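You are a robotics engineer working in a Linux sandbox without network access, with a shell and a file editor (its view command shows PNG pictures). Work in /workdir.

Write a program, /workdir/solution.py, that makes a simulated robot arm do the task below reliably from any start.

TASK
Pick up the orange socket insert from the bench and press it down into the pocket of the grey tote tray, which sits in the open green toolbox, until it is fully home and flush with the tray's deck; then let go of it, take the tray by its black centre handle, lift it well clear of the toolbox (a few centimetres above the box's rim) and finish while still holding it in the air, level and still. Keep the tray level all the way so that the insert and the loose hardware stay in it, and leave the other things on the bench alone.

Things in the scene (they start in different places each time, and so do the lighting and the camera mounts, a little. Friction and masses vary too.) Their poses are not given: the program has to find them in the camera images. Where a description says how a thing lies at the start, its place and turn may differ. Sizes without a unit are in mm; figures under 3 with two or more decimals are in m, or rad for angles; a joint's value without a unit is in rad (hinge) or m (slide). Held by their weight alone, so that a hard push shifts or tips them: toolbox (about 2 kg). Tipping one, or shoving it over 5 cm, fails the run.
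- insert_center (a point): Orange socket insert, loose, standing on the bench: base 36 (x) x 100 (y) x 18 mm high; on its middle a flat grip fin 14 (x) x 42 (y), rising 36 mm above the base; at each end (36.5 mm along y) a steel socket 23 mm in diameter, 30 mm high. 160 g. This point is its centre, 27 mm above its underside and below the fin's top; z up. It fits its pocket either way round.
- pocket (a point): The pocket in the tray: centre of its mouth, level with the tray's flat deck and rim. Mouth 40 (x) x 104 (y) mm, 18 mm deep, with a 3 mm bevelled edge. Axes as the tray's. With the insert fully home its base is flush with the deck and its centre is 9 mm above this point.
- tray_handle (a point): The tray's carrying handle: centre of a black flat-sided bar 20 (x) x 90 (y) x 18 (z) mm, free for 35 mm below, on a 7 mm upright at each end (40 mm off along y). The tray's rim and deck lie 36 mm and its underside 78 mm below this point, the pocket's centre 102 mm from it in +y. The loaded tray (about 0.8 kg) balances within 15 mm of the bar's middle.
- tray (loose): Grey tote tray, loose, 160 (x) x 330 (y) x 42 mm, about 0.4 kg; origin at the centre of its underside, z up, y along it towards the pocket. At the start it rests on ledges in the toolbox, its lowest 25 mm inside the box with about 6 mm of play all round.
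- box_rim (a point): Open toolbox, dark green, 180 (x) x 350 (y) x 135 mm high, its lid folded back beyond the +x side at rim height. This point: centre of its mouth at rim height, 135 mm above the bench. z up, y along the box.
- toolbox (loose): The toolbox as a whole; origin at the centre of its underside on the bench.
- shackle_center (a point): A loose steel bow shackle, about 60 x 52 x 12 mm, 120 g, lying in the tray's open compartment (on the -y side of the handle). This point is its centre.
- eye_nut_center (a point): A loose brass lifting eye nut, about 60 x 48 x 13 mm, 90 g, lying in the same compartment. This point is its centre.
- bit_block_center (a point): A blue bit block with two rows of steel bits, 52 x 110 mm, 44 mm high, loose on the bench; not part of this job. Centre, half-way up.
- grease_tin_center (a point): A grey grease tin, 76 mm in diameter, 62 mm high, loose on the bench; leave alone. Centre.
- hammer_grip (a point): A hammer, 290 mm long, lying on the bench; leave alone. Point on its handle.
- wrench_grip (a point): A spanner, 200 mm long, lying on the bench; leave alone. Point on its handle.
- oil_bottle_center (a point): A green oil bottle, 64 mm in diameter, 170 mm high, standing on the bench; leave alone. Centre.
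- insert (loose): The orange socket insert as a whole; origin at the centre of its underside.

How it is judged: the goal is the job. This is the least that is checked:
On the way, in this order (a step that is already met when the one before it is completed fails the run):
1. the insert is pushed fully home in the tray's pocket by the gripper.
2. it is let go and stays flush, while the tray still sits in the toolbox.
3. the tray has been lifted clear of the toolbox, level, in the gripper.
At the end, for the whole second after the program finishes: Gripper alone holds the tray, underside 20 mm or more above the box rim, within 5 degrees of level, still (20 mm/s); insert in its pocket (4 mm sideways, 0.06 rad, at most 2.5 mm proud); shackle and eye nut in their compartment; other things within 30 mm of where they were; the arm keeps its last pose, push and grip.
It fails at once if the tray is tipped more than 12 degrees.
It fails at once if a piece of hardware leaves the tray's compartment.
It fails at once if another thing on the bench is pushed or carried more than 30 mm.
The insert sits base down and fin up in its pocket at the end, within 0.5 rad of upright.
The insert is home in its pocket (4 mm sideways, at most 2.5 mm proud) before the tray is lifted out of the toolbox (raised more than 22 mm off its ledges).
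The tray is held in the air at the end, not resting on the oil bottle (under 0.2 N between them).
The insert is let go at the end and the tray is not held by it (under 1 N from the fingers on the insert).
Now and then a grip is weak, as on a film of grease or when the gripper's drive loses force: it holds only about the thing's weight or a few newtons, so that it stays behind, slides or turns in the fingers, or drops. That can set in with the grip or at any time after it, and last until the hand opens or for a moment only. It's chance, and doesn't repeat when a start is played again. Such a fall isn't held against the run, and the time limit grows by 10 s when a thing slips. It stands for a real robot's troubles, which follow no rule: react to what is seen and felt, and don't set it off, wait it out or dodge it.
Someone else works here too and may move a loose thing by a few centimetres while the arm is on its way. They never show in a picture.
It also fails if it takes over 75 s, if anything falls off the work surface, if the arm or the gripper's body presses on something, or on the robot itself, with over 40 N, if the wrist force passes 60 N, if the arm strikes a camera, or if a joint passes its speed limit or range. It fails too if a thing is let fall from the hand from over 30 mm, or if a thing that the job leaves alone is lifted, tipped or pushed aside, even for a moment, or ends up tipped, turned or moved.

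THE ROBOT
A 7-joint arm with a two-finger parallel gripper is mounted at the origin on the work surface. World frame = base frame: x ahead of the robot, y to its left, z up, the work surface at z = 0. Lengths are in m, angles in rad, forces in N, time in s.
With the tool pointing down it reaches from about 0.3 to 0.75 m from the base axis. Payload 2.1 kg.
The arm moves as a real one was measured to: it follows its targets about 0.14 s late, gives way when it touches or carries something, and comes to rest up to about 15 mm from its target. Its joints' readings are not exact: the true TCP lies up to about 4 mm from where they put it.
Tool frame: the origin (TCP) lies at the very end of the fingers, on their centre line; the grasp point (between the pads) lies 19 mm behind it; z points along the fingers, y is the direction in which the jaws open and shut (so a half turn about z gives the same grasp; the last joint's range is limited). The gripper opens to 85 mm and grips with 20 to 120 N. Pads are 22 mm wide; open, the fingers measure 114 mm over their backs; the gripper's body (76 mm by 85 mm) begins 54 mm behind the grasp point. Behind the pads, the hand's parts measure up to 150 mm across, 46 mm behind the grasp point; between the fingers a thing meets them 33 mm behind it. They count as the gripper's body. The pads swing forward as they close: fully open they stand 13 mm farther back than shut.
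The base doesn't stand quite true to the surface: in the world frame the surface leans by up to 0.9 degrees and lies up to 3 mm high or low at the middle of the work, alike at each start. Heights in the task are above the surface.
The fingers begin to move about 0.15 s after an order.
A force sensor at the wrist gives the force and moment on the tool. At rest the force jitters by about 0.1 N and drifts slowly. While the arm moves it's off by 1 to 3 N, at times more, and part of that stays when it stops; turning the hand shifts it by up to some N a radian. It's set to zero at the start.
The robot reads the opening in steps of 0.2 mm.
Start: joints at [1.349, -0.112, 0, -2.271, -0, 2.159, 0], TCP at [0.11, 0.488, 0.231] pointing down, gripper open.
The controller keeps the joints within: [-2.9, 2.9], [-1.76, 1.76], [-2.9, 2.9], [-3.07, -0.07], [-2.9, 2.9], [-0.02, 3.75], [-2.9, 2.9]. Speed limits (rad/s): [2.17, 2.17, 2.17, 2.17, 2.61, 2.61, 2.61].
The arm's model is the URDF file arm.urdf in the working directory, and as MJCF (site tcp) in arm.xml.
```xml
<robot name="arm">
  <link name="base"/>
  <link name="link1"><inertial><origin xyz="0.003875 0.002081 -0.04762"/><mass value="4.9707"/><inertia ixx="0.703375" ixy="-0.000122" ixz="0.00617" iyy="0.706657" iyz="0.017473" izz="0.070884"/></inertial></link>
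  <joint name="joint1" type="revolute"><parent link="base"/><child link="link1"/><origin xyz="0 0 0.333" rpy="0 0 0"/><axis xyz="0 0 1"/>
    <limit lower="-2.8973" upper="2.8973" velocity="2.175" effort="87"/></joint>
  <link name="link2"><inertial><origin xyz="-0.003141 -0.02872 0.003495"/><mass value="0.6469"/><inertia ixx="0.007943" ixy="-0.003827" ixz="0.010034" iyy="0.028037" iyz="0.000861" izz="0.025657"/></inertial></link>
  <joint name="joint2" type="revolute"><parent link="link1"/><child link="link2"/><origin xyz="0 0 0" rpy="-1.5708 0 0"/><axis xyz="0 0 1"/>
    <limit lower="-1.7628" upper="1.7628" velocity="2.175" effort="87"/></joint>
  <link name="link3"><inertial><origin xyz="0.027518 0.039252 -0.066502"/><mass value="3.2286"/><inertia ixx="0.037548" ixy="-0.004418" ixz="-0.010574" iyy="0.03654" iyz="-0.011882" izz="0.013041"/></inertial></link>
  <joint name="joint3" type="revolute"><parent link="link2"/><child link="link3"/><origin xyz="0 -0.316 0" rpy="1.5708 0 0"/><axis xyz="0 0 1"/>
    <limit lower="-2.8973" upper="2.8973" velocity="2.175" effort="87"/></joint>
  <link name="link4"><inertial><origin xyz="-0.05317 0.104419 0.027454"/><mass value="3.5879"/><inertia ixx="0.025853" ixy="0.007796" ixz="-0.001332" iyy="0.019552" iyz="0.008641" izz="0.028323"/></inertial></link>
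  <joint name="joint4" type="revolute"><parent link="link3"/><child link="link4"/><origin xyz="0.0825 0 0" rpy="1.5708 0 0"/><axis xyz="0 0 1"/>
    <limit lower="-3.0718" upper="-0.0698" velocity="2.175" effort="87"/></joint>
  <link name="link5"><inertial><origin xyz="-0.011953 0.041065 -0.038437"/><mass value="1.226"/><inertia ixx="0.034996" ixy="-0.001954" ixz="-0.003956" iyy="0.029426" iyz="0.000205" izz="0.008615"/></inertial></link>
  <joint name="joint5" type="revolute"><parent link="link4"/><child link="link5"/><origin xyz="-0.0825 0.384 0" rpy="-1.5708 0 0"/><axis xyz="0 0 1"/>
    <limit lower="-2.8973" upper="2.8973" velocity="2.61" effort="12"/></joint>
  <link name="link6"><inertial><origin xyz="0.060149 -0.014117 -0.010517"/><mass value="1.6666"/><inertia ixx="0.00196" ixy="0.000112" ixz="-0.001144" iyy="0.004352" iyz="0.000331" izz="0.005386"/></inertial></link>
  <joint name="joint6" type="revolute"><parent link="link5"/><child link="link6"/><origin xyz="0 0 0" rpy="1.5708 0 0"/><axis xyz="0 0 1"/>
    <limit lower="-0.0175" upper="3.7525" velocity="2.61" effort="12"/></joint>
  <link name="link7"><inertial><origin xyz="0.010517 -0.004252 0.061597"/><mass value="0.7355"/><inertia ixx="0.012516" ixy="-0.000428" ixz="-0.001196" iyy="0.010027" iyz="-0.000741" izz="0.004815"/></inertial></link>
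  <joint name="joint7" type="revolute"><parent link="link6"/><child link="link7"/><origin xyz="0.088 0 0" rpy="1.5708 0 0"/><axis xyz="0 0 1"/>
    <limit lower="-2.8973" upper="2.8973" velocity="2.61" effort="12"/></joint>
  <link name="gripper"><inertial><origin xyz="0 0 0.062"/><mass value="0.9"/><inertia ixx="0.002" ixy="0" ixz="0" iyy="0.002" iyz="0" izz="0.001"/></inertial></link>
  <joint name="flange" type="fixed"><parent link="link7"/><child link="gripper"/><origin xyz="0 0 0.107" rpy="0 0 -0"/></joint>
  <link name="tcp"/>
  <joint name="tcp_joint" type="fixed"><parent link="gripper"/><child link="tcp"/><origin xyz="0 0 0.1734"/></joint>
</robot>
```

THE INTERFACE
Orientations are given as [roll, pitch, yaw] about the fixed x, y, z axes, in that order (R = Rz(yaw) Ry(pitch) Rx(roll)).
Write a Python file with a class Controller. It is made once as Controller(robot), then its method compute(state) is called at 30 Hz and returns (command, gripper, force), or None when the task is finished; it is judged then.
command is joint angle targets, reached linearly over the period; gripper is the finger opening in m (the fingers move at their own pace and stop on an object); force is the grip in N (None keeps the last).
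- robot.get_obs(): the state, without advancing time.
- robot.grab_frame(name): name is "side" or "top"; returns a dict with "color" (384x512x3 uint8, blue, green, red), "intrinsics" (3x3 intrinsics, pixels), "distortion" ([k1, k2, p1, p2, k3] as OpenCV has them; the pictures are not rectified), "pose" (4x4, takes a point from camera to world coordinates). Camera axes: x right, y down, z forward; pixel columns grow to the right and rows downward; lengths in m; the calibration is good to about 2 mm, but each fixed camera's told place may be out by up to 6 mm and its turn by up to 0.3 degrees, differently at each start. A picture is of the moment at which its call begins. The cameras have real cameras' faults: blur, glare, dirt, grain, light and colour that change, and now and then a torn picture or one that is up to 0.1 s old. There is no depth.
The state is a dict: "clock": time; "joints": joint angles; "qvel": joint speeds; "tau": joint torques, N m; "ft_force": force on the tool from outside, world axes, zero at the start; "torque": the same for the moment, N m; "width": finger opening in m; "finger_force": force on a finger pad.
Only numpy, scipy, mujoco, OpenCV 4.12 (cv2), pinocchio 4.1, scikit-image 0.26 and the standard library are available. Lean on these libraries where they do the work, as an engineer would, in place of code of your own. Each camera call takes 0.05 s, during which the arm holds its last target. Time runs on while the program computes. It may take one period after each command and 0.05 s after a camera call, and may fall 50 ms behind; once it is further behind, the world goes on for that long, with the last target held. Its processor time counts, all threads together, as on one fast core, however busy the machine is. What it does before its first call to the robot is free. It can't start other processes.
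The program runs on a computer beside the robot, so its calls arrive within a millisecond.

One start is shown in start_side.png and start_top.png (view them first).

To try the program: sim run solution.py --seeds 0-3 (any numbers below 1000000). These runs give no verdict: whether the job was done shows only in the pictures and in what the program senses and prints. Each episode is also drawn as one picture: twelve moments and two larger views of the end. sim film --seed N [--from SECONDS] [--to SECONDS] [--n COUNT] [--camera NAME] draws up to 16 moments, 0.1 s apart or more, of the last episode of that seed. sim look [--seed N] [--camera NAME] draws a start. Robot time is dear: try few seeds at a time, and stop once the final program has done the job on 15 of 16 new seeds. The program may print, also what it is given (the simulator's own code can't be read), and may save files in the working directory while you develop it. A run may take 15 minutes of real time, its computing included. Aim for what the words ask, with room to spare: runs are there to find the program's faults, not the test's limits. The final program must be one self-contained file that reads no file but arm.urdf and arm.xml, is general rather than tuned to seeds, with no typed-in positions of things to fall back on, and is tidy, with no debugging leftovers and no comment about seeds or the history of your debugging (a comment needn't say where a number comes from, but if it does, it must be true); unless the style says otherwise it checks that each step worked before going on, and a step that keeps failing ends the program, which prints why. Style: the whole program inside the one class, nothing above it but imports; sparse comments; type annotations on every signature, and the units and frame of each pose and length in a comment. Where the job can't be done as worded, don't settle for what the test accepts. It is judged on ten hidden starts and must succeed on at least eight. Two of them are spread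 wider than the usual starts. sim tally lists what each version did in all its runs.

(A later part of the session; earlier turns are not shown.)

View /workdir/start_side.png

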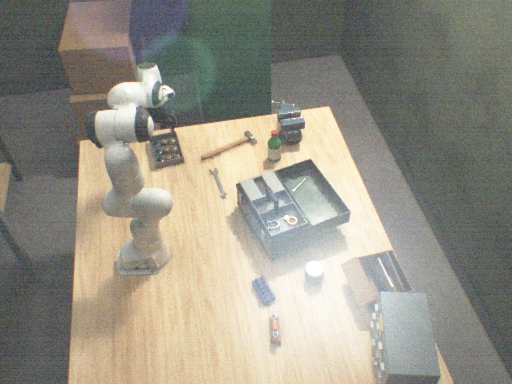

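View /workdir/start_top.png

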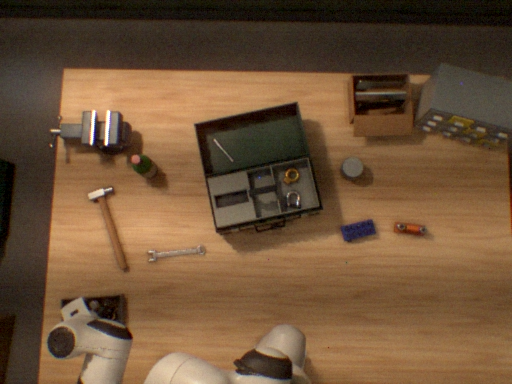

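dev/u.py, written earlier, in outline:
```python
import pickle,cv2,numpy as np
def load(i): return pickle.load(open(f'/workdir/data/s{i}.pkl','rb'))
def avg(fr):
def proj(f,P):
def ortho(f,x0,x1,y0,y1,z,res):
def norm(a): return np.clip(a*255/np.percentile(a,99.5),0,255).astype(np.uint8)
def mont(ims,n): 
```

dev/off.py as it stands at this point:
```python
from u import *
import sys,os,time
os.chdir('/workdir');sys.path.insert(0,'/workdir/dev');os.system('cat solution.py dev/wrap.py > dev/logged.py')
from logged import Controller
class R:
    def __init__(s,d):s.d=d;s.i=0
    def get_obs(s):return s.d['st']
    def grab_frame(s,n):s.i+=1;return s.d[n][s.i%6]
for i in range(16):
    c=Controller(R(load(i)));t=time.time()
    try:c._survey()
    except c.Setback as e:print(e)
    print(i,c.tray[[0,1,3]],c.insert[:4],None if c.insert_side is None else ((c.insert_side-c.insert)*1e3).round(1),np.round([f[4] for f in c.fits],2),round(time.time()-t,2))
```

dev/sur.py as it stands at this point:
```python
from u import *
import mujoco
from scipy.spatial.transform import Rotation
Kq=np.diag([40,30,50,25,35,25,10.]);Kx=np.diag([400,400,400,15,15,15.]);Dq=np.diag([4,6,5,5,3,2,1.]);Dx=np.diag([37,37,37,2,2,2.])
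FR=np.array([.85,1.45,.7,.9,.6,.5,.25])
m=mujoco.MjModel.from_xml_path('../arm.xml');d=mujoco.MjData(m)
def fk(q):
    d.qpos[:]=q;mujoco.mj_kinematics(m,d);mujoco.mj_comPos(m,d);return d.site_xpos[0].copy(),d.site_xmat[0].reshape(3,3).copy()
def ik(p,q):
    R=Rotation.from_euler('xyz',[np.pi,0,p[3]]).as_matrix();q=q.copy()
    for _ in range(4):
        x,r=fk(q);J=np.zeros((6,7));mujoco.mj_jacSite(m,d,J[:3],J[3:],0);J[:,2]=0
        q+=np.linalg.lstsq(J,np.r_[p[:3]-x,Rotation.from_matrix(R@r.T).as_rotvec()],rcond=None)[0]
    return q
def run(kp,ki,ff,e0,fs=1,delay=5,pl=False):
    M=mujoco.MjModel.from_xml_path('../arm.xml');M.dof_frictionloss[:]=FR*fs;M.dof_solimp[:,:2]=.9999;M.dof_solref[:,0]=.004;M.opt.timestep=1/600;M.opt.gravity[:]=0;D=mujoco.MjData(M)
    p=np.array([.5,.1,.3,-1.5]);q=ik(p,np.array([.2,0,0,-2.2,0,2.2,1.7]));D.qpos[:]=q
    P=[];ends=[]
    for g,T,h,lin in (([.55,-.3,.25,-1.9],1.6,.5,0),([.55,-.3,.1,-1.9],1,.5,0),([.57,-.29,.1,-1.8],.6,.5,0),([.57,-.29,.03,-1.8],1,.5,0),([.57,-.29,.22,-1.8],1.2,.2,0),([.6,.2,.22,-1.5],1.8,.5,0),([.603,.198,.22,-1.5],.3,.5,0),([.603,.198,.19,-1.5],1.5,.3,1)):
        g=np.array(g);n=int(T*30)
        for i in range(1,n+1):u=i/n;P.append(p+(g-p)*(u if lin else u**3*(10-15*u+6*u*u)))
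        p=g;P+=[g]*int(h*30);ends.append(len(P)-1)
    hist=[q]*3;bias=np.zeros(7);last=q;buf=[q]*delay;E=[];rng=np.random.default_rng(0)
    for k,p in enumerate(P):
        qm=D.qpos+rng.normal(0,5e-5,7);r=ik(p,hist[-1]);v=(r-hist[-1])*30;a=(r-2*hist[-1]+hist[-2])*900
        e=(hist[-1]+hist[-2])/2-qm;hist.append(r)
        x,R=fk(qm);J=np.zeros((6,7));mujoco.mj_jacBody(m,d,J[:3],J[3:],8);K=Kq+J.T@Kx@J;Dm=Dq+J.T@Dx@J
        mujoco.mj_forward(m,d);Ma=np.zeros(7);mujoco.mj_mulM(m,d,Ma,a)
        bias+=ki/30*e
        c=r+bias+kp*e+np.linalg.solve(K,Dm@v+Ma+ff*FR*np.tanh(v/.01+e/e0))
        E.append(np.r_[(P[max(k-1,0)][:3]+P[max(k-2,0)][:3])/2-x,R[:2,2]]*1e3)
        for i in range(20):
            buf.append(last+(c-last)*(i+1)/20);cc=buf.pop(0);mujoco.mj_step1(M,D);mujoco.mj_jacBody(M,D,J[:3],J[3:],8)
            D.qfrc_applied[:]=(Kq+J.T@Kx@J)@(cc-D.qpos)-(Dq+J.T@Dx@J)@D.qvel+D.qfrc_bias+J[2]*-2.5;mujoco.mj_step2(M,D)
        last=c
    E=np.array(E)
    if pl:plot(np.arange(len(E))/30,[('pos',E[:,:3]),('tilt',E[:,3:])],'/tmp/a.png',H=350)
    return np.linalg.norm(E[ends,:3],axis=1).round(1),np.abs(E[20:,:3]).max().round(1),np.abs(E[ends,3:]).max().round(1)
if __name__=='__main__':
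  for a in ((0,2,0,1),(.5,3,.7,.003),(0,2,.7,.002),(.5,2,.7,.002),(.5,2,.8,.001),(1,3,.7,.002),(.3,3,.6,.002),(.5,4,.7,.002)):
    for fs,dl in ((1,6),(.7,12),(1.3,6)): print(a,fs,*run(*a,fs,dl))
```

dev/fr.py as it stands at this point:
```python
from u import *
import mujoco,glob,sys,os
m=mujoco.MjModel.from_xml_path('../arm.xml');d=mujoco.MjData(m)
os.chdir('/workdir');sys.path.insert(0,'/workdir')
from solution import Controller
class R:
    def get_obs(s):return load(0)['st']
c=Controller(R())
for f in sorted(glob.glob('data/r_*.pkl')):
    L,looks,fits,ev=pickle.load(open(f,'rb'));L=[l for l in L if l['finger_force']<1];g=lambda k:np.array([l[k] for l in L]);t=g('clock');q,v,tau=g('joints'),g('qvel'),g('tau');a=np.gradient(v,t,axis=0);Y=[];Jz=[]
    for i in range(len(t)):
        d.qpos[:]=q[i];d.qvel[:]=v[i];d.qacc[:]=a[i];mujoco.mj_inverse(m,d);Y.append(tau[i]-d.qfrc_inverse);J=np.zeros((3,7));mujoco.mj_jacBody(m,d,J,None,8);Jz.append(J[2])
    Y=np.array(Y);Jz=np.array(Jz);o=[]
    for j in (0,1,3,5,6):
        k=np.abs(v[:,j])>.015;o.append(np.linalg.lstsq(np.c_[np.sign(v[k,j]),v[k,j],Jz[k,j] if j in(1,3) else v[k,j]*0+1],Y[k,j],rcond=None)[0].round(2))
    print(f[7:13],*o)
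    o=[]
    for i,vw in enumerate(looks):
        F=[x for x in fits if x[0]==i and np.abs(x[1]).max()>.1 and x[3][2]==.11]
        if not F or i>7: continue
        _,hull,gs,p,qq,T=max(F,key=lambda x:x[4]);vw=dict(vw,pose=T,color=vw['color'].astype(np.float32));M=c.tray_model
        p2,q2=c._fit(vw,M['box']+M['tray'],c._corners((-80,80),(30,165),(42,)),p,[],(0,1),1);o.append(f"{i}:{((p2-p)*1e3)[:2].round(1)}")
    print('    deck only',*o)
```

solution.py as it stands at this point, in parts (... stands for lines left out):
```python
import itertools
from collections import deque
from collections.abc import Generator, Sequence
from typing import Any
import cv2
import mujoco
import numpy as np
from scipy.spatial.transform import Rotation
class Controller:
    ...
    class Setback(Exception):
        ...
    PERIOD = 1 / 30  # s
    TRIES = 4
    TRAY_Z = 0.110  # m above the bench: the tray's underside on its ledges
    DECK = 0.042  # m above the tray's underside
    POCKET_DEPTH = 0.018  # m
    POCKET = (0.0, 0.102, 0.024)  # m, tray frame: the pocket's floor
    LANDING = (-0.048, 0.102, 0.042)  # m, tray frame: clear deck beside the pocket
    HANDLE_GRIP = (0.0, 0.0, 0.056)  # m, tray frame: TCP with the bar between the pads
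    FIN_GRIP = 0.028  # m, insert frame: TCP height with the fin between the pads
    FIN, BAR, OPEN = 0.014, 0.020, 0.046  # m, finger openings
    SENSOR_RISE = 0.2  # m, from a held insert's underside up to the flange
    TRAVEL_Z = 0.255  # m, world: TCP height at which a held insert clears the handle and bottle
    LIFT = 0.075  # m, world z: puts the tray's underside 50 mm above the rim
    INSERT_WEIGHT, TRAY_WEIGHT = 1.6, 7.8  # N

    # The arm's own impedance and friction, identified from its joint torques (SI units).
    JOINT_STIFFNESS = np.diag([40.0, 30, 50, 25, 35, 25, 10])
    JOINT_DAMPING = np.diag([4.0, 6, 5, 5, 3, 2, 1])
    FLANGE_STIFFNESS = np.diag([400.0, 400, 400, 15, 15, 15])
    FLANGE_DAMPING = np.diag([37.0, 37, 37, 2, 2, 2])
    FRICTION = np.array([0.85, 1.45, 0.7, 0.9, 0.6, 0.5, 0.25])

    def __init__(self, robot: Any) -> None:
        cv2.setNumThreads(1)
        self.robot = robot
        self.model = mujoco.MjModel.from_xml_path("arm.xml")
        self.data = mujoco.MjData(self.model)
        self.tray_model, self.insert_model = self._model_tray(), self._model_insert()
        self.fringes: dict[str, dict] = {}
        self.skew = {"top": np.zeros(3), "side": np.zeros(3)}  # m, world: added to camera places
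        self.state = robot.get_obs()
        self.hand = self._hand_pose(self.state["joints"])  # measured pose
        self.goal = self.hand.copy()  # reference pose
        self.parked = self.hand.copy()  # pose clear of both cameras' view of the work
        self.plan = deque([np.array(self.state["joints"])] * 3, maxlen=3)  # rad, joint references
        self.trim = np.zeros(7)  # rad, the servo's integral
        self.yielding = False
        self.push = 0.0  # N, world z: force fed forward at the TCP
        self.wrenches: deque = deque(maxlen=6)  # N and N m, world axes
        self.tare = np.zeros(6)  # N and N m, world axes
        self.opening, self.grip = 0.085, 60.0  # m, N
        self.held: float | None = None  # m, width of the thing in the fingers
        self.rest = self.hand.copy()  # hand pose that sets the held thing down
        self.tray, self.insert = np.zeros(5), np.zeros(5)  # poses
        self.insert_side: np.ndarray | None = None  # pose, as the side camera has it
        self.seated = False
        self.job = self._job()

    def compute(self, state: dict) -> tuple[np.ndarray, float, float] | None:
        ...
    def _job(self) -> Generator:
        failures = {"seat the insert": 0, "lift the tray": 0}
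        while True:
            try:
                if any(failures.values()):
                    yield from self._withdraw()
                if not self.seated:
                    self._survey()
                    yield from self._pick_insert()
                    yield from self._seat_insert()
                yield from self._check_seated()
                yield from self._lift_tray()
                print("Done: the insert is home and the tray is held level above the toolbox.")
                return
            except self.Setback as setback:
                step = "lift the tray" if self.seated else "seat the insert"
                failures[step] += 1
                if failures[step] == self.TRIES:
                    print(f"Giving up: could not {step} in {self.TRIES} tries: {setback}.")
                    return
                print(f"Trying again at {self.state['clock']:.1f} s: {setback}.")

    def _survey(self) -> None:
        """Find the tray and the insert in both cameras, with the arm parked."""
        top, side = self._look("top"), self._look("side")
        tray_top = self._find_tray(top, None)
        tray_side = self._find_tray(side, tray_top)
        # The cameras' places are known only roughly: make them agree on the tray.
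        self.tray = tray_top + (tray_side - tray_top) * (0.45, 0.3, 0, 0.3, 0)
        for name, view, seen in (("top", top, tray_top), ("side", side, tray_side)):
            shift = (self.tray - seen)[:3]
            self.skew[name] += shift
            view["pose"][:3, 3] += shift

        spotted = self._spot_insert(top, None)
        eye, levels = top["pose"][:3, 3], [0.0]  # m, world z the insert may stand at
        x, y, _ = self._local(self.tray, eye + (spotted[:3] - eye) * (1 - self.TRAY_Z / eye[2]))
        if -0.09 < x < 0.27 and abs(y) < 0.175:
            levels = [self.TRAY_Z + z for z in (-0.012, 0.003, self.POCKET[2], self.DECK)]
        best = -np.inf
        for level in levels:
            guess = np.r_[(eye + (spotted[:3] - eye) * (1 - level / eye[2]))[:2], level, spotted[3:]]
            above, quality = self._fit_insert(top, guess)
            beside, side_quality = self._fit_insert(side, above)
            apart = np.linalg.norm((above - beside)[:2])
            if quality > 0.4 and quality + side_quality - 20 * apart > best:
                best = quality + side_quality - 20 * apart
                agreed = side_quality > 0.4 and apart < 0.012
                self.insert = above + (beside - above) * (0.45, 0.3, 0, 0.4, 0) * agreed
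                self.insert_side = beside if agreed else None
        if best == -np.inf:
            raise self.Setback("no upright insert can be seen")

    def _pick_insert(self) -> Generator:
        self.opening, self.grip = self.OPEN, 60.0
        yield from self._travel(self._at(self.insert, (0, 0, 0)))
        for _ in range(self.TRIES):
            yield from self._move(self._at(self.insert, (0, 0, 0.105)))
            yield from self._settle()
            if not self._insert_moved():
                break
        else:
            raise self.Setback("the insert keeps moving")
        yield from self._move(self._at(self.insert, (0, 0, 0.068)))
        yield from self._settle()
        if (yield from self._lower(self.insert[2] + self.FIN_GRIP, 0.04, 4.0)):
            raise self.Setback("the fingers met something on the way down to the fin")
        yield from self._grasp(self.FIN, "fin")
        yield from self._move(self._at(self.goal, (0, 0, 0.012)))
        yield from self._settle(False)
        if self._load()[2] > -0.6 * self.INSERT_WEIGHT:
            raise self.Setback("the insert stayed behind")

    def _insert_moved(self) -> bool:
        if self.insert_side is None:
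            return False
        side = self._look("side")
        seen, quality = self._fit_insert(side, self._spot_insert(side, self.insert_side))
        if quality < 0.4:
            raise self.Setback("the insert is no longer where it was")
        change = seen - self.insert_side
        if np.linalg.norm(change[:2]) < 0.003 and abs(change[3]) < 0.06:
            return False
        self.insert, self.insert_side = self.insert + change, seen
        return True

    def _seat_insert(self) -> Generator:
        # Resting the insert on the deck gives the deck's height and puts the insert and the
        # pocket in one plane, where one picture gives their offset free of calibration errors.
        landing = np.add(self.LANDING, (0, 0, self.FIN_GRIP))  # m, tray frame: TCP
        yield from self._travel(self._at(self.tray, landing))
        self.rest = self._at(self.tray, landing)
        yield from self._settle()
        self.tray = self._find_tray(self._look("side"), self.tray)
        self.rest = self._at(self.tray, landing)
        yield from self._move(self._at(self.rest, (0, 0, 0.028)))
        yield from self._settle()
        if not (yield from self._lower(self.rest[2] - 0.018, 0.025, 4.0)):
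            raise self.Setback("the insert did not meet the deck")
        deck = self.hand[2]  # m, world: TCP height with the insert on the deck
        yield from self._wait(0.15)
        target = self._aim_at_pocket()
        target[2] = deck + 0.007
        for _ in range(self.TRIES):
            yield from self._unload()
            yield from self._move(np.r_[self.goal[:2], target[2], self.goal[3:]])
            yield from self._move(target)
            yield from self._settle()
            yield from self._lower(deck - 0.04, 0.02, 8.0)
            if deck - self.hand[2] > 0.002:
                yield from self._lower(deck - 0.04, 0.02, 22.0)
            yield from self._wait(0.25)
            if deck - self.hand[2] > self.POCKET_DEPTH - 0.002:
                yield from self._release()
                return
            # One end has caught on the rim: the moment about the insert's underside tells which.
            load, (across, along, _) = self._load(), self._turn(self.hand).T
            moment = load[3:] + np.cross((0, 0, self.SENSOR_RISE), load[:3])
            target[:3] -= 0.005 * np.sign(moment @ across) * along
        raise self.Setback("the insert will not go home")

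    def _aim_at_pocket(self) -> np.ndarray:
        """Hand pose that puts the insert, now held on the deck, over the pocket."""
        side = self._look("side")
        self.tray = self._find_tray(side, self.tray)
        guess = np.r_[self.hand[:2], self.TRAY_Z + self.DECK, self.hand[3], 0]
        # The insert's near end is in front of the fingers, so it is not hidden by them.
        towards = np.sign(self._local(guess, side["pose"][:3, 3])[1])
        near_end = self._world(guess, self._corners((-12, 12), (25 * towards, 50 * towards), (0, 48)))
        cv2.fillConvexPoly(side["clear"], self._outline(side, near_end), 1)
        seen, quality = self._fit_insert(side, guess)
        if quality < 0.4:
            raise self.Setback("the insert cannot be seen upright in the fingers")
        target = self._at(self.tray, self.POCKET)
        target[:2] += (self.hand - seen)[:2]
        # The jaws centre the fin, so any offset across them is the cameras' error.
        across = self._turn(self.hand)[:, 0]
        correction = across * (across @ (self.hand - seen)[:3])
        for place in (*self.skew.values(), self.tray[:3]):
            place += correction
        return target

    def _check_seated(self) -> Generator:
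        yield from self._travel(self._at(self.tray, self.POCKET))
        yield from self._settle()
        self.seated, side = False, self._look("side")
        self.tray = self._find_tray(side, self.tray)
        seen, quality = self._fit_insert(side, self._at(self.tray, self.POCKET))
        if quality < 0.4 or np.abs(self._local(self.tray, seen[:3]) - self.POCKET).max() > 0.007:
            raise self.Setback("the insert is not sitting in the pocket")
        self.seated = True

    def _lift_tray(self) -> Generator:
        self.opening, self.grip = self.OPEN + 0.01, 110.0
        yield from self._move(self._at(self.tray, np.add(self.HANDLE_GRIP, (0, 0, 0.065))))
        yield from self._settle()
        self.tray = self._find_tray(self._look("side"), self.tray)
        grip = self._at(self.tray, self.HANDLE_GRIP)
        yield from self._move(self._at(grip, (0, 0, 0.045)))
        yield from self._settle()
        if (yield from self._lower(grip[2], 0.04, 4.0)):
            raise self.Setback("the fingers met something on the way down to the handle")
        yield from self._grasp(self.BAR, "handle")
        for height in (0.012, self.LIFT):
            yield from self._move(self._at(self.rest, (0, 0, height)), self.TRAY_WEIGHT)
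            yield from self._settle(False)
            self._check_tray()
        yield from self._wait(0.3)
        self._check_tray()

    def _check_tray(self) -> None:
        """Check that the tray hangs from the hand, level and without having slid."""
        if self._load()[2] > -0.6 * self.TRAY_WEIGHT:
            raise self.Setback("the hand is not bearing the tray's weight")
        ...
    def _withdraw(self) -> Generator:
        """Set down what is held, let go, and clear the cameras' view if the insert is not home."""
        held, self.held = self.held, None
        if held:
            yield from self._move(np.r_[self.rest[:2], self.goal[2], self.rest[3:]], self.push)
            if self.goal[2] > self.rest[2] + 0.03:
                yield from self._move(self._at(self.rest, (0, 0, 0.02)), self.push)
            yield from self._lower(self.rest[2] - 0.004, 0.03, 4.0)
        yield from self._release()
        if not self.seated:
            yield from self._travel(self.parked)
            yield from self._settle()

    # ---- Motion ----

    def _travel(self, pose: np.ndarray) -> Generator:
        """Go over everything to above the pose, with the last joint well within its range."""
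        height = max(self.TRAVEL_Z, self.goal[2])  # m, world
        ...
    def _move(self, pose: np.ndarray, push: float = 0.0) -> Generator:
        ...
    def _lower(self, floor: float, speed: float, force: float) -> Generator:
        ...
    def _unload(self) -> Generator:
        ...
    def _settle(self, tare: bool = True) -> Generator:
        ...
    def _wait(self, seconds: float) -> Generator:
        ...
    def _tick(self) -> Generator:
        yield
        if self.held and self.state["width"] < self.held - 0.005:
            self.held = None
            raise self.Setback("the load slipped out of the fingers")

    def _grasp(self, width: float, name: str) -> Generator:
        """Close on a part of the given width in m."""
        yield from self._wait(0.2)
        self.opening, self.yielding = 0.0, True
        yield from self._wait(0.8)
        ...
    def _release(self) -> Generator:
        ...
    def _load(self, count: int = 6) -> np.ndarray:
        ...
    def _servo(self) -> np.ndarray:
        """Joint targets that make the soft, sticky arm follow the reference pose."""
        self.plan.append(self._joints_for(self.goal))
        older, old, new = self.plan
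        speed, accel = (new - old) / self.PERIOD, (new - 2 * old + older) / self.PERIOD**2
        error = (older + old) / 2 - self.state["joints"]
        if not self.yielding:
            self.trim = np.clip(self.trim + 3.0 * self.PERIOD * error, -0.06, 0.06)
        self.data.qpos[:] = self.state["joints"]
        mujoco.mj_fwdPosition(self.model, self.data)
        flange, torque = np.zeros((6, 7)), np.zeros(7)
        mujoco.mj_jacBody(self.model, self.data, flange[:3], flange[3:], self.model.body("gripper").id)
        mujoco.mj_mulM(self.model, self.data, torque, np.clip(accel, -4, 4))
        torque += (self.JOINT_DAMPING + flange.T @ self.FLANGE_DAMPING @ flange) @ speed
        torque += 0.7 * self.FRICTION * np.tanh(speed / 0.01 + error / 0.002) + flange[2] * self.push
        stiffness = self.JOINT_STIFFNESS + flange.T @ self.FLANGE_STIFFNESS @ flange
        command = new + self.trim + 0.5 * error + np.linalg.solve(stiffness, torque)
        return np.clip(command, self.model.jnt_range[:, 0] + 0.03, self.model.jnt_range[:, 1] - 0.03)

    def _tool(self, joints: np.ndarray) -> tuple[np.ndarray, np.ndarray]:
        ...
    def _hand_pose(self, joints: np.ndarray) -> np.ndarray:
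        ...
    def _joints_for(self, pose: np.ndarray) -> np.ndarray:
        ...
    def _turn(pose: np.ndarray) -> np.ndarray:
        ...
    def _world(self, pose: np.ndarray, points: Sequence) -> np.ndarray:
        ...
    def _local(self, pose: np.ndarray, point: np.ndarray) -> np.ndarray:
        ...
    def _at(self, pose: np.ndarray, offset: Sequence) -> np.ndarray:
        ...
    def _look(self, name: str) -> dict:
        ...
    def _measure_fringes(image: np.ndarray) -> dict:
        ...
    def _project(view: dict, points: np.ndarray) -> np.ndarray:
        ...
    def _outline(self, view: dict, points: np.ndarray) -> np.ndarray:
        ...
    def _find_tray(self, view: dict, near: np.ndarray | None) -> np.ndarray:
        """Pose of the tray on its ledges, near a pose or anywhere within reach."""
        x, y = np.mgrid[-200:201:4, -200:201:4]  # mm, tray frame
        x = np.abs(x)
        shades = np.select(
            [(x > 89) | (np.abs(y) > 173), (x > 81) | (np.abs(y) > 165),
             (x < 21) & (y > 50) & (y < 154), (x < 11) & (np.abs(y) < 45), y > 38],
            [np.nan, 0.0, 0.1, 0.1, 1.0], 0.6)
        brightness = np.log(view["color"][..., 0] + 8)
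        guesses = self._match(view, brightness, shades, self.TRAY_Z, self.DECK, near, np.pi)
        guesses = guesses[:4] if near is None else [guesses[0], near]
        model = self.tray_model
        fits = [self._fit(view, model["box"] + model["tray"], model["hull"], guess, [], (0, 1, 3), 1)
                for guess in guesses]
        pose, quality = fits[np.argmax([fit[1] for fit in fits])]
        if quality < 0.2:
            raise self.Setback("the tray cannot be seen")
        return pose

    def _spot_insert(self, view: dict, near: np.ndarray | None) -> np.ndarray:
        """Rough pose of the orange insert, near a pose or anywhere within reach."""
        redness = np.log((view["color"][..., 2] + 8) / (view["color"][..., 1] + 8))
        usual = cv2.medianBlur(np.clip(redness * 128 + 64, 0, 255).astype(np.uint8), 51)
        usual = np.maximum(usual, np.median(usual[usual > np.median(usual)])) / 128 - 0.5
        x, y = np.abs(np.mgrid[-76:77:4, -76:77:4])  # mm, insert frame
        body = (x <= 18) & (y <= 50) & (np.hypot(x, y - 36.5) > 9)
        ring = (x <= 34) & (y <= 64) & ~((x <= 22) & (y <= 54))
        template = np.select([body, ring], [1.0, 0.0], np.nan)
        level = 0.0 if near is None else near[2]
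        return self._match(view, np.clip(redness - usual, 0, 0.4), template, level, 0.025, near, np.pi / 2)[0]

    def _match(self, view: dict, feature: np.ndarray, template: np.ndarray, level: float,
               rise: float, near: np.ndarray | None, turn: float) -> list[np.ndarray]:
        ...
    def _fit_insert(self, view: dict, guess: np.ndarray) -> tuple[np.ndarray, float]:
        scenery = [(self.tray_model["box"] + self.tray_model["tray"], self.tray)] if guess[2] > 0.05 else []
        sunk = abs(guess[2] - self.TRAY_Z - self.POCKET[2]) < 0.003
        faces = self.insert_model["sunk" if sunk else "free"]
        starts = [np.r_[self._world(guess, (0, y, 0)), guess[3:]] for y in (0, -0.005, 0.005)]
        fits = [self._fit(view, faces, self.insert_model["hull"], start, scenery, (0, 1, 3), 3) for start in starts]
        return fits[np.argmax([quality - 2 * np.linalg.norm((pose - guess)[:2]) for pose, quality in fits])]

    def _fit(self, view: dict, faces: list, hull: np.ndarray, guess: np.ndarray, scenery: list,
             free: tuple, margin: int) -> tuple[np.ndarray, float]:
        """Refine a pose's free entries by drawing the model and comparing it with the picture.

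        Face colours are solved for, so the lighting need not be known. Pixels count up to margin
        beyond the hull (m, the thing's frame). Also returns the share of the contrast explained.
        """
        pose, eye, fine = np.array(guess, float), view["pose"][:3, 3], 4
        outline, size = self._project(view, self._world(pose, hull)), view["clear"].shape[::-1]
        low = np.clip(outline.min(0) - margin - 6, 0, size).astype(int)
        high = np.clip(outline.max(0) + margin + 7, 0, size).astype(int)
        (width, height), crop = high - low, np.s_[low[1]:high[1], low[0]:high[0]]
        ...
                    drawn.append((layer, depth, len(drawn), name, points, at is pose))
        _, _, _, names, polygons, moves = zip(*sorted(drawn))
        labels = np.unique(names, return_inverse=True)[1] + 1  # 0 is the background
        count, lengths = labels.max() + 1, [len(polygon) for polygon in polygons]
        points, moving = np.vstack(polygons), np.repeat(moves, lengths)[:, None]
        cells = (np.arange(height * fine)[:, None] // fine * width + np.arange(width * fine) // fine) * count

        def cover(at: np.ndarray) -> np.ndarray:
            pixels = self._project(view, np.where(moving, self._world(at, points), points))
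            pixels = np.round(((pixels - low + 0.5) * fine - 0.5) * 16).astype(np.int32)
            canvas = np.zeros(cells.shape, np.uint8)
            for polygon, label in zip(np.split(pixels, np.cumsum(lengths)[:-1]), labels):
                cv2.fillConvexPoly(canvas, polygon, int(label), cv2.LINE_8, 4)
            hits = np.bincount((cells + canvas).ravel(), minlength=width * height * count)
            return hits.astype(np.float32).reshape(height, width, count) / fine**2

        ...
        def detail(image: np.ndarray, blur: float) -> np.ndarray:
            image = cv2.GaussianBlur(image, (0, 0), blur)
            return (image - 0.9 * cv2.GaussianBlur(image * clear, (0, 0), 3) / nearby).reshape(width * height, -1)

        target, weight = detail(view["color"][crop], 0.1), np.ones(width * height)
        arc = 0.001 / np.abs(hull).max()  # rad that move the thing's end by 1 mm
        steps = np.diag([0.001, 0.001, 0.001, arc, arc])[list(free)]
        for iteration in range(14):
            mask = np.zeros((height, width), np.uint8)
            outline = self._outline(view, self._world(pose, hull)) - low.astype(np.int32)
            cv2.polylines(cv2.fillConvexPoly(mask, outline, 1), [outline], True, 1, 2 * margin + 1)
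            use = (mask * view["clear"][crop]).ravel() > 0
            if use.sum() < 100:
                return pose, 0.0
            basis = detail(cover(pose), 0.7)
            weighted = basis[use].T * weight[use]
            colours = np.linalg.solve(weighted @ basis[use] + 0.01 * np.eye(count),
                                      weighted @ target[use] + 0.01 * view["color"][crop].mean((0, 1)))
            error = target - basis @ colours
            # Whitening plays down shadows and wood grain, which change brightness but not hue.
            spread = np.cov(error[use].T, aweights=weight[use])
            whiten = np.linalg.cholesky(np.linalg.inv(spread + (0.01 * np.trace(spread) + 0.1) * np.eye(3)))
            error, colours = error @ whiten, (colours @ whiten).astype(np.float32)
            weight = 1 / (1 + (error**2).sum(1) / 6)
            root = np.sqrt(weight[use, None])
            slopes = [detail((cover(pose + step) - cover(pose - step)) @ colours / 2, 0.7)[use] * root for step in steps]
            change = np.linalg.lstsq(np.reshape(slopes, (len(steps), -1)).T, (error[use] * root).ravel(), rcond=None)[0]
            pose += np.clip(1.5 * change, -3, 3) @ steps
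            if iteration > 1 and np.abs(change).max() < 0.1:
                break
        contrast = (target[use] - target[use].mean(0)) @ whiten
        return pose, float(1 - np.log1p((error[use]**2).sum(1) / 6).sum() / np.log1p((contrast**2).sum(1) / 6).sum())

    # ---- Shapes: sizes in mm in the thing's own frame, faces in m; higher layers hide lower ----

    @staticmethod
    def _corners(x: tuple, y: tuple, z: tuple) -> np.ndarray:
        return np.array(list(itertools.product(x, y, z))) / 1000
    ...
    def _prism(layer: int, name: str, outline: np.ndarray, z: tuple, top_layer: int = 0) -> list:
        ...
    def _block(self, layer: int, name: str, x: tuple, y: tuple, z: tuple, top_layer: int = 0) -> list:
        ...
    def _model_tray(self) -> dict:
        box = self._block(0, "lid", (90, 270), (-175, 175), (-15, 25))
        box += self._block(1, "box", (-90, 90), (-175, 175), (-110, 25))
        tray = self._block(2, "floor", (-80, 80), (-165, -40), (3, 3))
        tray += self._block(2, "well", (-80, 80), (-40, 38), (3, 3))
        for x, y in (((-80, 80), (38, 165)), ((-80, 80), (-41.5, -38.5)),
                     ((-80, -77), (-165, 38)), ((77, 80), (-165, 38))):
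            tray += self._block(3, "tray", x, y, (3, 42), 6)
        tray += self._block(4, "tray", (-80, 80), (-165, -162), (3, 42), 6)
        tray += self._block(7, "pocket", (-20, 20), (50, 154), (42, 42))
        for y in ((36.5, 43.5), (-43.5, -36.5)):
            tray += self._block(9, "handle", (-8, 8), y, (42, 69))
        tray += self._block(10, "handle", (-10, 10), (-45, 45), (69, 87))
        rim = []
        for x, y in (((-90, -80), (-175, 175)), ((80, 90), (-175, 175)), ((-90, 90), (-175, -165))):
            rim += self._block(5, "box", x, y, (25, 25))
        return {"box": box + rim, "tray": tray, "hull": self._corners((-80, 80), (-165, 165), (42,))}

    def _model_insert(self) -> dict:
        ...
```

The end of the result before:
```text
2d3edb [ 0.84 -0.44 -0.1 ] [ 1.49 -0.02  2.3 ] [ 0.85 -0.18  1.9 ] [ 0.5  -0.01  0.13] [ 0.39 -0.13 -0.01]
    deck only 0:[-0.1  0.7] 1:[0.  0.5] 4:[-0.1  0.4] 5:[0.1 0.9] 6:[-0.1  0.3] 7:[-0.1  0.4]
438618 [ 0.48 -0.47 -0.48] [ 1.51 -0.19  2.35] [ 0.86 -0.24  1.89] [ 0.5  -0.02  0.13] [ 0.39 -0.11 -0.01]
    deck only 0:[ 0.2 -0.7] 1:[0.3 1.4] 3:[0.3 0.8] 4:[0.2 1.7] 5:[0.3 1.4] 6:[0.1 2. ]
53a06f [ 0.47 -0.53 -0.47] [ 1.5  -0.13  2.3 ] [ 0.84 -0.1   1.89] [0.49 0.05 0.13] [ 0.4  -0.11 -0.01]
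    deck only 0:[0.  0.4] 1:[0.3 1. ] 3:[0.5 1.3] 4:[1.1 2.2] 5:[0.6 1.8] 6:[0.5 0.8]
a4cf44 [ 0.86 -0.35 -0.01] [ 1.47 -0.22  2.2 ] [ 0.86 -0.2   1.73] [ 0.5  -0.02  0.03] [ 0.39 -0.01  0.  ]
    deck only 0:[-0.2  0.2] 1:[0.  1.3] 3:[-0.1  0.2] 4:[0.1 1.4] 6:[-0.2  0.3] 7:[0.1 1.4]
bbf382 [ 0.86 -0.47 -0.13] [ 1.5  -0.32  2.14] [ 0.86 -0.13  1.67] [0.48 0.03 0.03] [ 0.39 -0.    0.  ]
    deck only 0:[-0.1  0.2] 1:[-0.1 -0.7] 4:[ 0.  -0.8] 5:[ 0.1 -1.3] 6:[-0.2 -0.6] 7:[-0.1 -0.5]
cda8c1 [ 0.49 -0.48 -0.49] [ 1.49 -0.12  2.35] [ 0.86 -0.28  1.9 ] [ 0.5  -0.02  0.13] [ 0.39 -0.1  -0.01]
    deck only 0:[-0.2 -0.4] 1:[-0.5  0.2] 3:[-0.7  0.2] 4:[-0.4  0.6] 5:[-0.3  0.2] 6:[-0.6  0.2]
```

```bash
cd /workdir/dev; sed -i 's/^FR=.*/FR=np.array([.86,1.49,.7,.86,.6,.5,.39])/; s/ff\*FR\*np.tanh(v\/.01+e\/e0))/ff*FR*np.tanh(v\/V0+e\/e0)+J[2]*SAG)/; s/^m=mujoco/V0=.01;SAG=0\nm=mujoco/' sur.py
sed -i 's/(\[.603,.198,.22,-1.5\],.3,.5,0),(\[.603,.198,.19,-1.5\],1.5,.3,1)/([.6,.2,.227,-1.5],.35,0.01,0),([.648,.198,.227,-1.5],.72,.3,0),([.648,.198,.219,-1.5],.4,.01,1)/' sur.py
OMP_NUM_THREADS=1 python -c "
import sur
for v0,sag,a in ((.01,0,(.5,3,.7,.002)),(.01,2.2,(.5,3,.9,.002)),(.004,2.2,(.5,3,.9,.002)),(.01,2.2,(1,2,.9,.001)),(.01,2.2,(1,3,.9,.002)),(.01,2.2,(.7,2,.95,.001)),(.01,2.2,(1.5,2,.9,.001))):
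  sur.V0=v0;sur.SAG=sag
  for fs,dl in ((1,6),(1,16),(.85,10)):print(v0,a,fs,dl,*sur.run(*a,fs,dl))
"
```

```text
0.01 (0.5, 3, 0.7, 0.002) 1 6 [0.6 0.7 0.5 0.7 1.6 0.7 1.3 1.1 1.6] 3.5 2.1
0.01 (0.5, 3, 0.7, 0.002) 1 16 [1.1 0.8 0.2 0.6 0.9 0.6 0.8 2.1 0.9] 5.1 2.7
0.01 (0.5, 3, 0.7, 0.002) 0.85 10 [0.6 0.2 0.3 0.8 1.3 0.6 0.7 0.8 1. ] 3.6 1.1
0.01 (0.5, 3, 0.9, 0.002) 1 6 [0.8 1.  0.6 0.8 1.6 0.8 0.9 0.6 0.9] 3.7 0.9
0.01 (0.5, 3, 0.9, 0.002) 1 16 [0.8 0.3 0.7 0.3 0.9 0.7 0.7 1.1 0.7] 3.9 1.4
0.01 (0.5, 3, 0.9, 0.002) 0.85 10 [0.8 0.5 0.7 0.8 1.3 0.9 0.6 1.2 0.7] 3.2 0.8
0.004 (0.5, 3, 0.9, 0.002) 1 6 [0.9 1.  0.6 0.8 1.6 0.9 0.9 0.6 1.1] 3.5 0.8
0.004 (0.5, 3, 0.9, 0.002) 1 16 [0.7 0.7 0.5 0.4 0.9 0.7 0.5 0.9 0.8] 3.7 1.0
0.004 (0.5, 3, 0.9, 0.002) 0.85 10 [0.9 0.6 0.6 0.6 1.2 0.9 0.6 1.1 0.8] 3.1 0.7
0.01 (1, 2, 0.9, 0.001) 1 6 [0.6 0.9 0.5 0.5 0.9 0.5 0.9 0.6 0.3] 2.6 0.9
0.01 (1, 2, 0.9, 0.001) 1 16 [0.4 0.4 0.5 0.4 0.4 0.5 0.5 0.9 0.6] 3.9 0.9
0.01 (1, 2, 0.9, 0.001) 0.85 10 [0.5 0.6 0.5 0.5 0.6 0.4 0.9 0.7 0.5] 2.3 0.6
0.01 (1, 3, 0.9, 0.002) 1 6 [0.8 1.  0.6 0.8 1.1 0.8 1.2 0.6 0.6] 2.9 1.1
0.01 (1, 3, 0.9, 0.002) 1 16 [0.6 0.3 0.9 0.8 0.3 0.6 0.6 1.3 0.4] 3.8 1.5
0.01 (1, 3, 0.9, 0.002) 0.85 10 [0.7 0.8 0.8 0.7 0.7 0.7 0.8 0.9 0.5] 2.5 0.6
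0.01 (0.7, 2, 0.95, 0.001) 1 6 [0.7 0.8 0.5 0.5 1.1 0.7 0.9 0.6 0.4] 3.1 0.6
0.01 (0.7, 2, 0.95, 0.001) 1 16 [0.6 0.4 0.3 0.5 0.6 0.6 0.4 1.1 0.3] 4.2 1.0
0.01 (0.7, 2, 0.95, 0.001) 0.85 10 [0.6 0.6 0.6 0.6 0.9 0.5 1.1 0.8 0.3] 2.9 1.0
0.01 (1.5, 2, 0.9, 0.001) 1 6 [0.3 0.7 0.2 0.5 0.9 0.5 1.  0.4 0.2] 2.2 0.6
0.01 (1.5, 2, 0.9, 0.001) 1 16 [0.4 0.3 0.2 0.4 0.3 0.1 1.  1.1 1.1] 3.8 0.8
0.01 (1.5, 2, 0.9, 0.001) 0.85 10 [0.3 0.6 0.3 0.4 0.5 0.4 1.5 0.5 0.4] 1.9 0.6
```

```bash
cd /workdir; cat > dev/ed.py <<'E'
s=open('/workdir/solution.py').read()
def rep(a,b):
    global s
    assert s.count(a)>=1,a
    s=s.replace(a,b)
def between(a,b,new):
    global s
    i=s.index(a);j=s.index(b,i);s=s[:i]+new+s[j:]
def save(): open('/workdir/solution.py','w').write(s)
E
cd dev; python - <<'E'
from ed import *
rep("[0.85, 1.45, 0.7, 0.9, 0.6, 0.5, 0.25])","[0.86, 1.49, 0.7, 0.86, 0.6, 0.5, 0.39])\n    SAG = 2.1  # N, weight at the flange that the arm's gravity compensation leaves out")
rep("self.trim + 3.0 * self.PERIOD","self.trim + 2.0 * self.PERIOD")
rep("0.7 * self.FRICTION * np.tanh(speed / 0.01 + error / 0.002) + flange[2] * self.push","0.9 * self.FRICTION * np.tanh(speed / 0.01 + error / 0.0012)\n        torque += flange[2] * (self.SAG + self.push)")
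rep("self.trim + 0.5 * error","self.trim + error")
rep("        self.seated = False\n        self.job","        self.pressed = self.seated = self.side_doubted = False\n        self.job")
rep('''                if not self.seated:
                    self._survey()
                    yield from self._pick_insert()
                    yield from self._seat_insert()
                yield from self._check_seated()
''','''                if not self.seated:
                    self._survey()
                    if not (self.pressed and self._in_pocket(self.insert)):
                        yield from self._pick_insert()
                        yield from self._seat_insert()
                        yield from self._check_seated()
                else:
                    yield from self._check_seated()
                self.seated = True
''')
rep("        self.opening, self.grip = self.OPEN, 60.0\n","        self.opening, self.grip, self.pressed = self.OPEN, 60.0, False\n")
rep('''        if self._load()[2] > -0.6 * self.INSERT_WEIGHT:
            raise self.Setback("the insert stayed behind")
''','''        if self._load()[2] > -0.5 * self.INSERT_WEIGHT or self._grip_is_weak():
            raise self.Setback("the fingers have no firm hold of the insert")
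''')
between("    def _insert_moved","        change = seen",'''    def _insert_moved(self) -> bool:
        if self.insert_side is None:
            return False
        side = self._look("side")
        fits = [self._fit_insert(side, guess) for guess in (self.insert_side, self._spot_insert(side, self.insert_side))]
        seen, quality = fits[int(fits[1][1] > fits[0][1] + 0.03)]
        if quality < self.INSERT_SEEN:
            if self.side_doubted:
                return False
            self.side_doubted = True
            raise self.Setback("the insert is no longer where it was")
''')
rep("    TRIES = 4\n","    TRIES = 4\n    INSERT_SEEN, TRAY_SEEN = 0.35, 0.2  # least share of the contrast that a fit must explain\n")
rep("quality > 0.4","quality > self.INSERT_SEEN")
between("    def _seat_insert(","    def _lift_tray(",'''    def _seat_insert(self) -> Generator:
        # Resting the insert on the deck gives the deck's height and puts the insert and the
        # pocket in one plane, where one picture gives their offset free of calibration errors.
        yield from self._rest_on_deck()
        deck = self.hand[2]  # m, world: TCP height with the insert on the deck
        target = self._aim_at_pocket()
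        target[2] = deck + 0.007
        for _ in range(6):
            yield from self._unload()
            yield from self._move(np.r_[self.goal[:2], target[2], self.goal[3:]])
            yield from self._move(target)
            yield from self._settle()
            yield from self._lower(deck - 0.04, 0.02, 8.0)
            if deck - self.hand[2] > 0.003:
                yield from self._lower(deck - 0.04, 0.02, 20.0)
            yield from self._wait(0.25)
            if deck - self.hand[2] > self.POCKET_DEPTH - 0.001:
                self.pressed = True
                yield from self._release()
                return
            # It has caught on the rim: the moment about its underside tells where.
            load, axes = self._load(), self._turn(self.hand)
            moment = (load[3:] + np.cross((0, 0, self.SENSOR_RISE), load[:3])) @ axes
            contact = np.array([-moment[1], moment[0]]) / max(load[2], 4.0)  # m, insert frame
            target[:3] -= axes[:, :2] @ np.clip(0.12 * contact, (-0.002, -0.0045), (0.002, 0.0045))
        raise self.Setback("the insert will not go home")

    def _rest_on_deck(self) -> Generator:
        landing = np.add(self.LANDING, (0, 0, self.FIN_GRIP))  # m, tray frame: TCP
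        yield from self._travel(self._at(self.tray, landing))
        self.rest = self._at(self.tray, landing)
        yield from self._settle()
        self.tray = self._find_tray(self._look("side"), self.tray)
        self.rest = self._at(self.tray, landing)
        yield from self._move(self._at(self.rest, (0, 0, 0.03)))
        yield from self._settle()
        if not (yield from self._lower(self.rest[2] - 0.022, 0.025, 4.0)):
            raise self.Setback("the insert did not meet the deck")
        yield from self._wait(0.15)
        if not -0.003 < self.hand[2] - self.rest[2] < 0.008 or self._grip_is_weak():
            print("The insert has shifted in the fingers: taking it afresh on the deck.")
            yield from self._release()
            yield from self._move(self._at(self.rest, (0, 0, 0.004)))
            yield from self._settle()
            yield from self._grasp(self.FIN, "fin")
        self.rest = self.hand.copy()

    def _aim_at_pocket(self) -> np.ndarray:
        """Hand pose that puts the insert, now held on the deck, over the pocket."""
        side = self._look("side")
        tray = self._find_tray(side, self.tray)
        if np.linalg.norm((tray - self.tray)[:2]) > 0.003:  # else the earlier, clearer view stands
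            self.tray = tray
        guess = np.r_[self.hand[:2], self.TRAY_Z + self.DECK, self.hand[3], 0]
        # The insert's near end is in front of the fingers, so it is not hidden by them.
        towards = np.sign(self._local(guess, side["pose"][:3, 3])[1])
        near_end = self._world(guess, self._corners((-12, 12), (25 * towards, 50 * towards), (0, 48)))
        cv2.fillConvexPoly(side["clear"], self._outline(side, near_end), 1)
        seen, quality = self._fit_insert(side, guess)
        if quality < self.INSERT_SEEN:
            raise self.Setback("the insert cannot be seen upright in the fingers")
        target = self._at(self.tray, self.POCKET)
        target[:2] += (self.hand - seen)[:2]
        # The jaws centre the fin, so any offset across them is the cameras' error.
        across = self._turn(self.hand)[:, 0]
        correction = across * (across @ (self.hand - seen)[:3])
        for place in (*self.skew.values(), self.tray[:3]):
            place += correction
        return target

    def _check_seated(self) -> Generator:
        yield from self._travel(self._at(self.tray, self.POCKET))
        yield from self._settle()
        self.seated, side = False, self._look("side")
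        self.tray = self._find_tray(side, self.tray)
        seen, quality = self._fit_insert(side, self._at(self.tray, self.POCKET))
        if quality < self.INSERT_SEEN or not self._in_pocket(seen):
            raise self.Setback("the insert is not seen sitting in the pocket")

    def _in_pocket(self, insert: np.ndarray) -> bool:
        return bool(np.abs(self._local(self.tray, insert[:3]) - self.POCKET).max() < 0.006)

''')
between("        held, self.held = self.held, None","        yield from self._release()\n        if not self.seated",'''        held, self.held = self.held, None
        if held:
            if np.linalg.norm((self.goal - self.rest)[:2]) > 0.005:
                height = max(self.goal[2], self.rest[2] + 0.008)  # m, world
                yield from self._move(np.r_[self.goal[:2], height, self.goal[3:]], self.push)
                yield from self._move(np.r_[self.rest[:2], height, self.rest[3:]], self.push)
            if self.goal[2] > self.rest[2] + 0.03:
                yield from self._move(self._at(self.rest, (0, 0, 0.02)), self.push)
            yield from self._lower(self.rest[2] - 0.003, 0.03, 4.0)
''')
rep('''            raise self.Setback("the load slipped out of the fingers")
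''','''            raise self.Setback("the load slipped out of the fingers")
        if self.held == self.BAR and self._grip_is_weak():
            raise self.Setback("the grip on the handle has gone weak")

    def _grip_is_weak(self) -> bool:
        return self.state["finger_force"] < 0.3 * self.grip
''')
rep('''        if quality < 0.2:
            raise self.Setback("the tray cannot be seen")
        return pose
''','''        if quality < self.TRAY_SEEN:
            raise self.Setback("the tray cannot be seen")
        # Refined on the deck alone, so that the bench's lean does not displace the pocket.
        refined, quality = self._fit(view, model["box"] + model["tray"], model["deck"], pose, [], (0, 1), 1)
        return refined if np.linalg.norm((refined - pose)[:2]) < 0.003 else pose
''')
rep('''"tray": tray, "hull": self._corners((-80, 80), (-165, 165), (42,))}''','''"tray": tray, "hull": self._corners((-80, 80), (-165, 165), (42,)),
                "deck": self._corners((-80, 80), (30, 165), (42,))}''')
rep("template, level, 0.025, near","template, level, 0.018, near")
rep("for y in (0, -0.005, 0.005)]","for y in (0, -0.005, 0.005, -0.01, 0.01)]")
rep("def cover(at: np.ndarray) -> np.ndarray:","def cover(at: np.ndarray, present: bool = True) -> np.ndarray:")
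rep('''            for polygon, label in zip(np.split(pixels, np.cumsum(lengths)[:-1]), labels):
                cv2.fillConvexPoly(canvas, polygon, int(label), cv2.LINE_8, 4)
''','''            for polygon, label, own in zip(np.split(pixels, np.cumsum(lengths)[:-1]), labels, moves):
                if present or not own:
                    cv2.fillConvexPoly(canvas, polygon, int(label), cv2.LINE_8, 4)
''')
rep('''        contrast = (target[use] - target[use].mean(0)) @ whiten
''','''        without = detail(cover(pose, False), 0.7)[use]
        contrast = (target[use] - without @ np.linalg.lstsq(without, target[use], rcond=1e-3)[0]) @ whiten
''')
rep("Also returns the share of the contrast explained.","Also returns the share of the contrast, beyond\n        that of the scenery, which the thing explains.")
save()
E
cat > neg.py <<'E'
from u import *
import sys,os,glob,time
os.chdir('/workdir');sys.path.insert(0,'/workdir')
from solution import Controller
class R:
    def get_obs(s):return load(0)['st']
c=Controller(R())
for f in sorted(glob.glob('data/r_*.pkl')):
  L,looks,fits,ev=pickle.load(open(f,'rb'));o=[]
  def V(i,T): return dict(looks[i],pose=T,color=looks[i]['color'].astype(np.float32))
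  def tray(i): return max([f for f in fits if f[0]==i and np.abs(f[1]).max()>.1],key=lambda f:f[4])
  for z in (.152,.134):
    F=[f for f in fits if np.abs(f[1]).max()<.1 and abs(f[3][2]-z)<.001][:3]
    if not F: continue
    i,hull,g,p,q,T=max(F,key=lambda f:f[4]);c.tray=tray(i)[3];t=time.time();p2,q=c._fit_insert(V(i,T),g if z>.14 else c._at(c.tray,c.POCKET));o.append(f'pos{z} {q:.2f} {((p2-p)*1e3)[:2].round(1)} {time.time()-t:.2f}s')
  for i in (0,1):
    t=tray(i);c.tray=t[3];o.append('empty %.2f %.2f'%tuple(c._fit_insert(V(i,t[5]),c._at(c.tray,k))[1] for k in (c.POCKET,c.LANDING)))
  F=[f for f in fits if np.abs(f[1]).max()<.1 and f[0]==1];i,hull,g,p,q,T=max(F,key=lambda f:f[4])
  sp=c._spot_insert(V(2,T),p);o.append(f'spot {((sp-p)*1e3)[:2].round()} {((c._fit_insert(V(2,T),sp)[0]-p)*1e3)[:2].round(1)} {c._fit_insert(V(2,T),sp)[1]:.2f}')
  o.append('off %.2f %.2f'%tuple(c._fit_insert(V(1,T),p+d)[1] for d in ([.02,0,0,0,0],[0,.03,0,0,0])))
  F=[f for f in fits if np.abs(f[1]).max()>.1 and f[3][2]>.115]
  for i,hull,g,p,q,T in F[:2]:
    M=c.tray_model;o.append('lift %.2f'%c._fit(V(i,T),M['tray'],hull,g,[(M['box'],looks[i]['tray'])],(0,2,3,4),1)[1])
  print(f[7:13],*o,sep=' | ')
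E
OMP_NUM_THREADS=1 python neg.py;OMP_NUM_THREADS=1 python off.py | cut -c1-130
```

```text
2d3edb | pos0.152 0.54 [-0.5 -0.2] 0.15s | pos0.134 0.37 [0.1 0.1] 0.06s | empty 0.13 0.07 | empty 0.26 0.03 | spot [ 14. -14.] [16.3 -9.2] 0.61 | off 0.19 0.47 | lift 0.31 | lift 0.27
438618 | pos0.152 0.50 [-0.4  0.1] 0.12s | pos0.134 0.43 [-0.  -0.2] 0.08s | empty 0.08 0.03 | empty -0.01 0.03 | spot [ 2. -6.] [ 0.1 -0.4] 0.65 | off 0.17 0.28 | lift 0.28 | lift 0.21
53a06f | pos0.152 0.50 [0.1 0.2] 0.12s | pos0.134 0.35 [-0.1  0.2] 0.10s | empty 0.10 0.08 | empty 0.05 -0.02 | spot [-2. -6.] [0.1 0.1] 0.65 | off 0.20 0.30 | lift 0.29 | lift 0.24
a4cf44 | empty 0.17 0.07 | empty 0.09 0.06 | spot [  2. -14.] [ 0.1 -0.2] 0.50 | off 0.34 0.23
bbf382 | pos0.152 0.51 [-0.2  0.5] 0.11s | pos0.134 0.42 [-0.1 -0.1] 0.12s | empty 0.17 0.09 | empty 0.10 -0.16 | spot [-14.  18.] [-12.5  22.5] 0.62 | off 0.17 0.30 | lift 0.30 | lift 0.31
cda8c1 | pos0.152 0.61 [-0.1  0.1] 0.14s | pos0.134 0.53 [-0.3  0.3] 0.09s | empty 0.21 0.08 | empty -0.08 -0.11 | spot [-2. -6.] [-0.6 -0.4] 0.67 | off 0.19 0.42 | lift 0.35 | lift 0.31
0 [ 0.5786  0.1814 -0.2502] [ 0.6081 -0.2999  0.     -0.1814] [-0.3 -3.5  0.   5.8  0. ] [0.42 0.22 0.1  0.06 0.63 0.47 0.47 0.63 
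1 [0.4783 0.0588 0.2656] [ 0.4893 -0.3307  0.     -0.1038] [-0.2 -2.3  0.  -0.8  0. ] [0.5  0.37 0.12 0.18 0.74 0.49 0.49 0.71 0.6
2 [ 0.5823  0.1426 -0.275 ] [ 0.4527 -0.3921  0.     -0.0356] [  0.9  -2.5   0.  -16.4   0. ] [0.44 0.17 0.26 0.07 0.7  0.42 0.42 
3 [0.567  0.0187 0.0426] [ 0.5666 -0.2526  0.     -0.4432] [0.  0.6 0.  3.6 0. ] [0.47 0.31 0.29 0.08 0.73 0.47 0.46 0.71 0.64 0.6
4 [ 0.5359  0.0752 -0.2627] [ 0.4744 -0.357   0.     -0.1176] [ 1.7 -3.7  0.  11.   0. ] [0.39 0.26 0.13 0.05 0.66 0.41 0.41 0.63 
5 [ 0.5186  0.2092 -0.2964] [ 0.5744 -0.1314  0.     -0.4183] [ 1.6 -3.2  0.  24.1  0. ] [0.44 0.24 0.08 0.08 0.72 0.4  0.4  0.55 
6 [ 0.6093  0.1588 -0.0772] [ 0.4903 -0.2887  0.     -0.3206] [-0.9 -1.3  0.  -2.2  0. ] [0.45 0.18 0.19 0.07 0.65 0.53 0.52 0.67 
7 [ 0.5882  0.0433 -0.1599] [ 0.4919 -0.326   0.      0.5234] [ -0.4  -1.1   0.  -10.5   0. ] [0.4  0.32 0.21 0.08 0.66 0.46 0.46 
8 [ 0.6394  0.0172 -0.0391] [ 0.5007 -0.384   0.      0.1176] [0.6 1.  0.  1.6 0. ] [0.4  0.27 0.28 0.07 0.62 0.46 0.45 0.68 0.6  
9 [0.6346 0.1702 0.056 ] [ 0.5737 -0.4223  0.     -0.0103] [ 2.1 -5.3  0.  -0.5  0. ] [0.42 0.23 0.21 0.12 0.71 0.48 0.48 0.69 0.6
10 [ 0.6515  0.0945 -0.2114] [ 0.6273 -0.3324  0.      0.1366] [ 0.6 -5.3  0.   5.2  0. ] [0.43 0.32 0.23 0.13 0.69 0.52 0.52 0.73
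11 [ 0.5991  0.1284 -0.2863] [ 0.4186 -0.2935  0.      0.1008] [-0.9 -2.7  0.   5.3  0. ] [0.42 0.34 0.13 0.09 0.66 0.42 0.42 0.64
12 [ 0.4608  0.2592 -0.1981] [ 0.4415 -0.1454  0.     -0.2452] None [0.41 0.28 0.15 0.06 0.64 0.37 0.16 0.61 0.65 0.65 0.65 0.65 0
13 [ 0.5059  0.1635 -0.1501] [ 0.544  -0.2378  0.      0.0629] [-0.5 -2.1  0.  -0.4  0. ] [0.37 0.25 0.15 0.04 0.67 0.42 0.17 0.68
14 [0.4878 0.0468 0.0754] [ 0.4217 -0.3706  0.     -0.4458] [  0.1   0.1   0.  -10.5   0. ] [0.37 0.31 0.25 0.07 0.65 0.43 0.43 0.
15 [0.5039 0.1339 0.1028] [ 0.3676 -0.2768  0.     -0.6068] [  0.   -0.3   0.  -14.3   0. ] [0.38 0.3  0.19 0.09 0.67 0.38 0.38 0.
```

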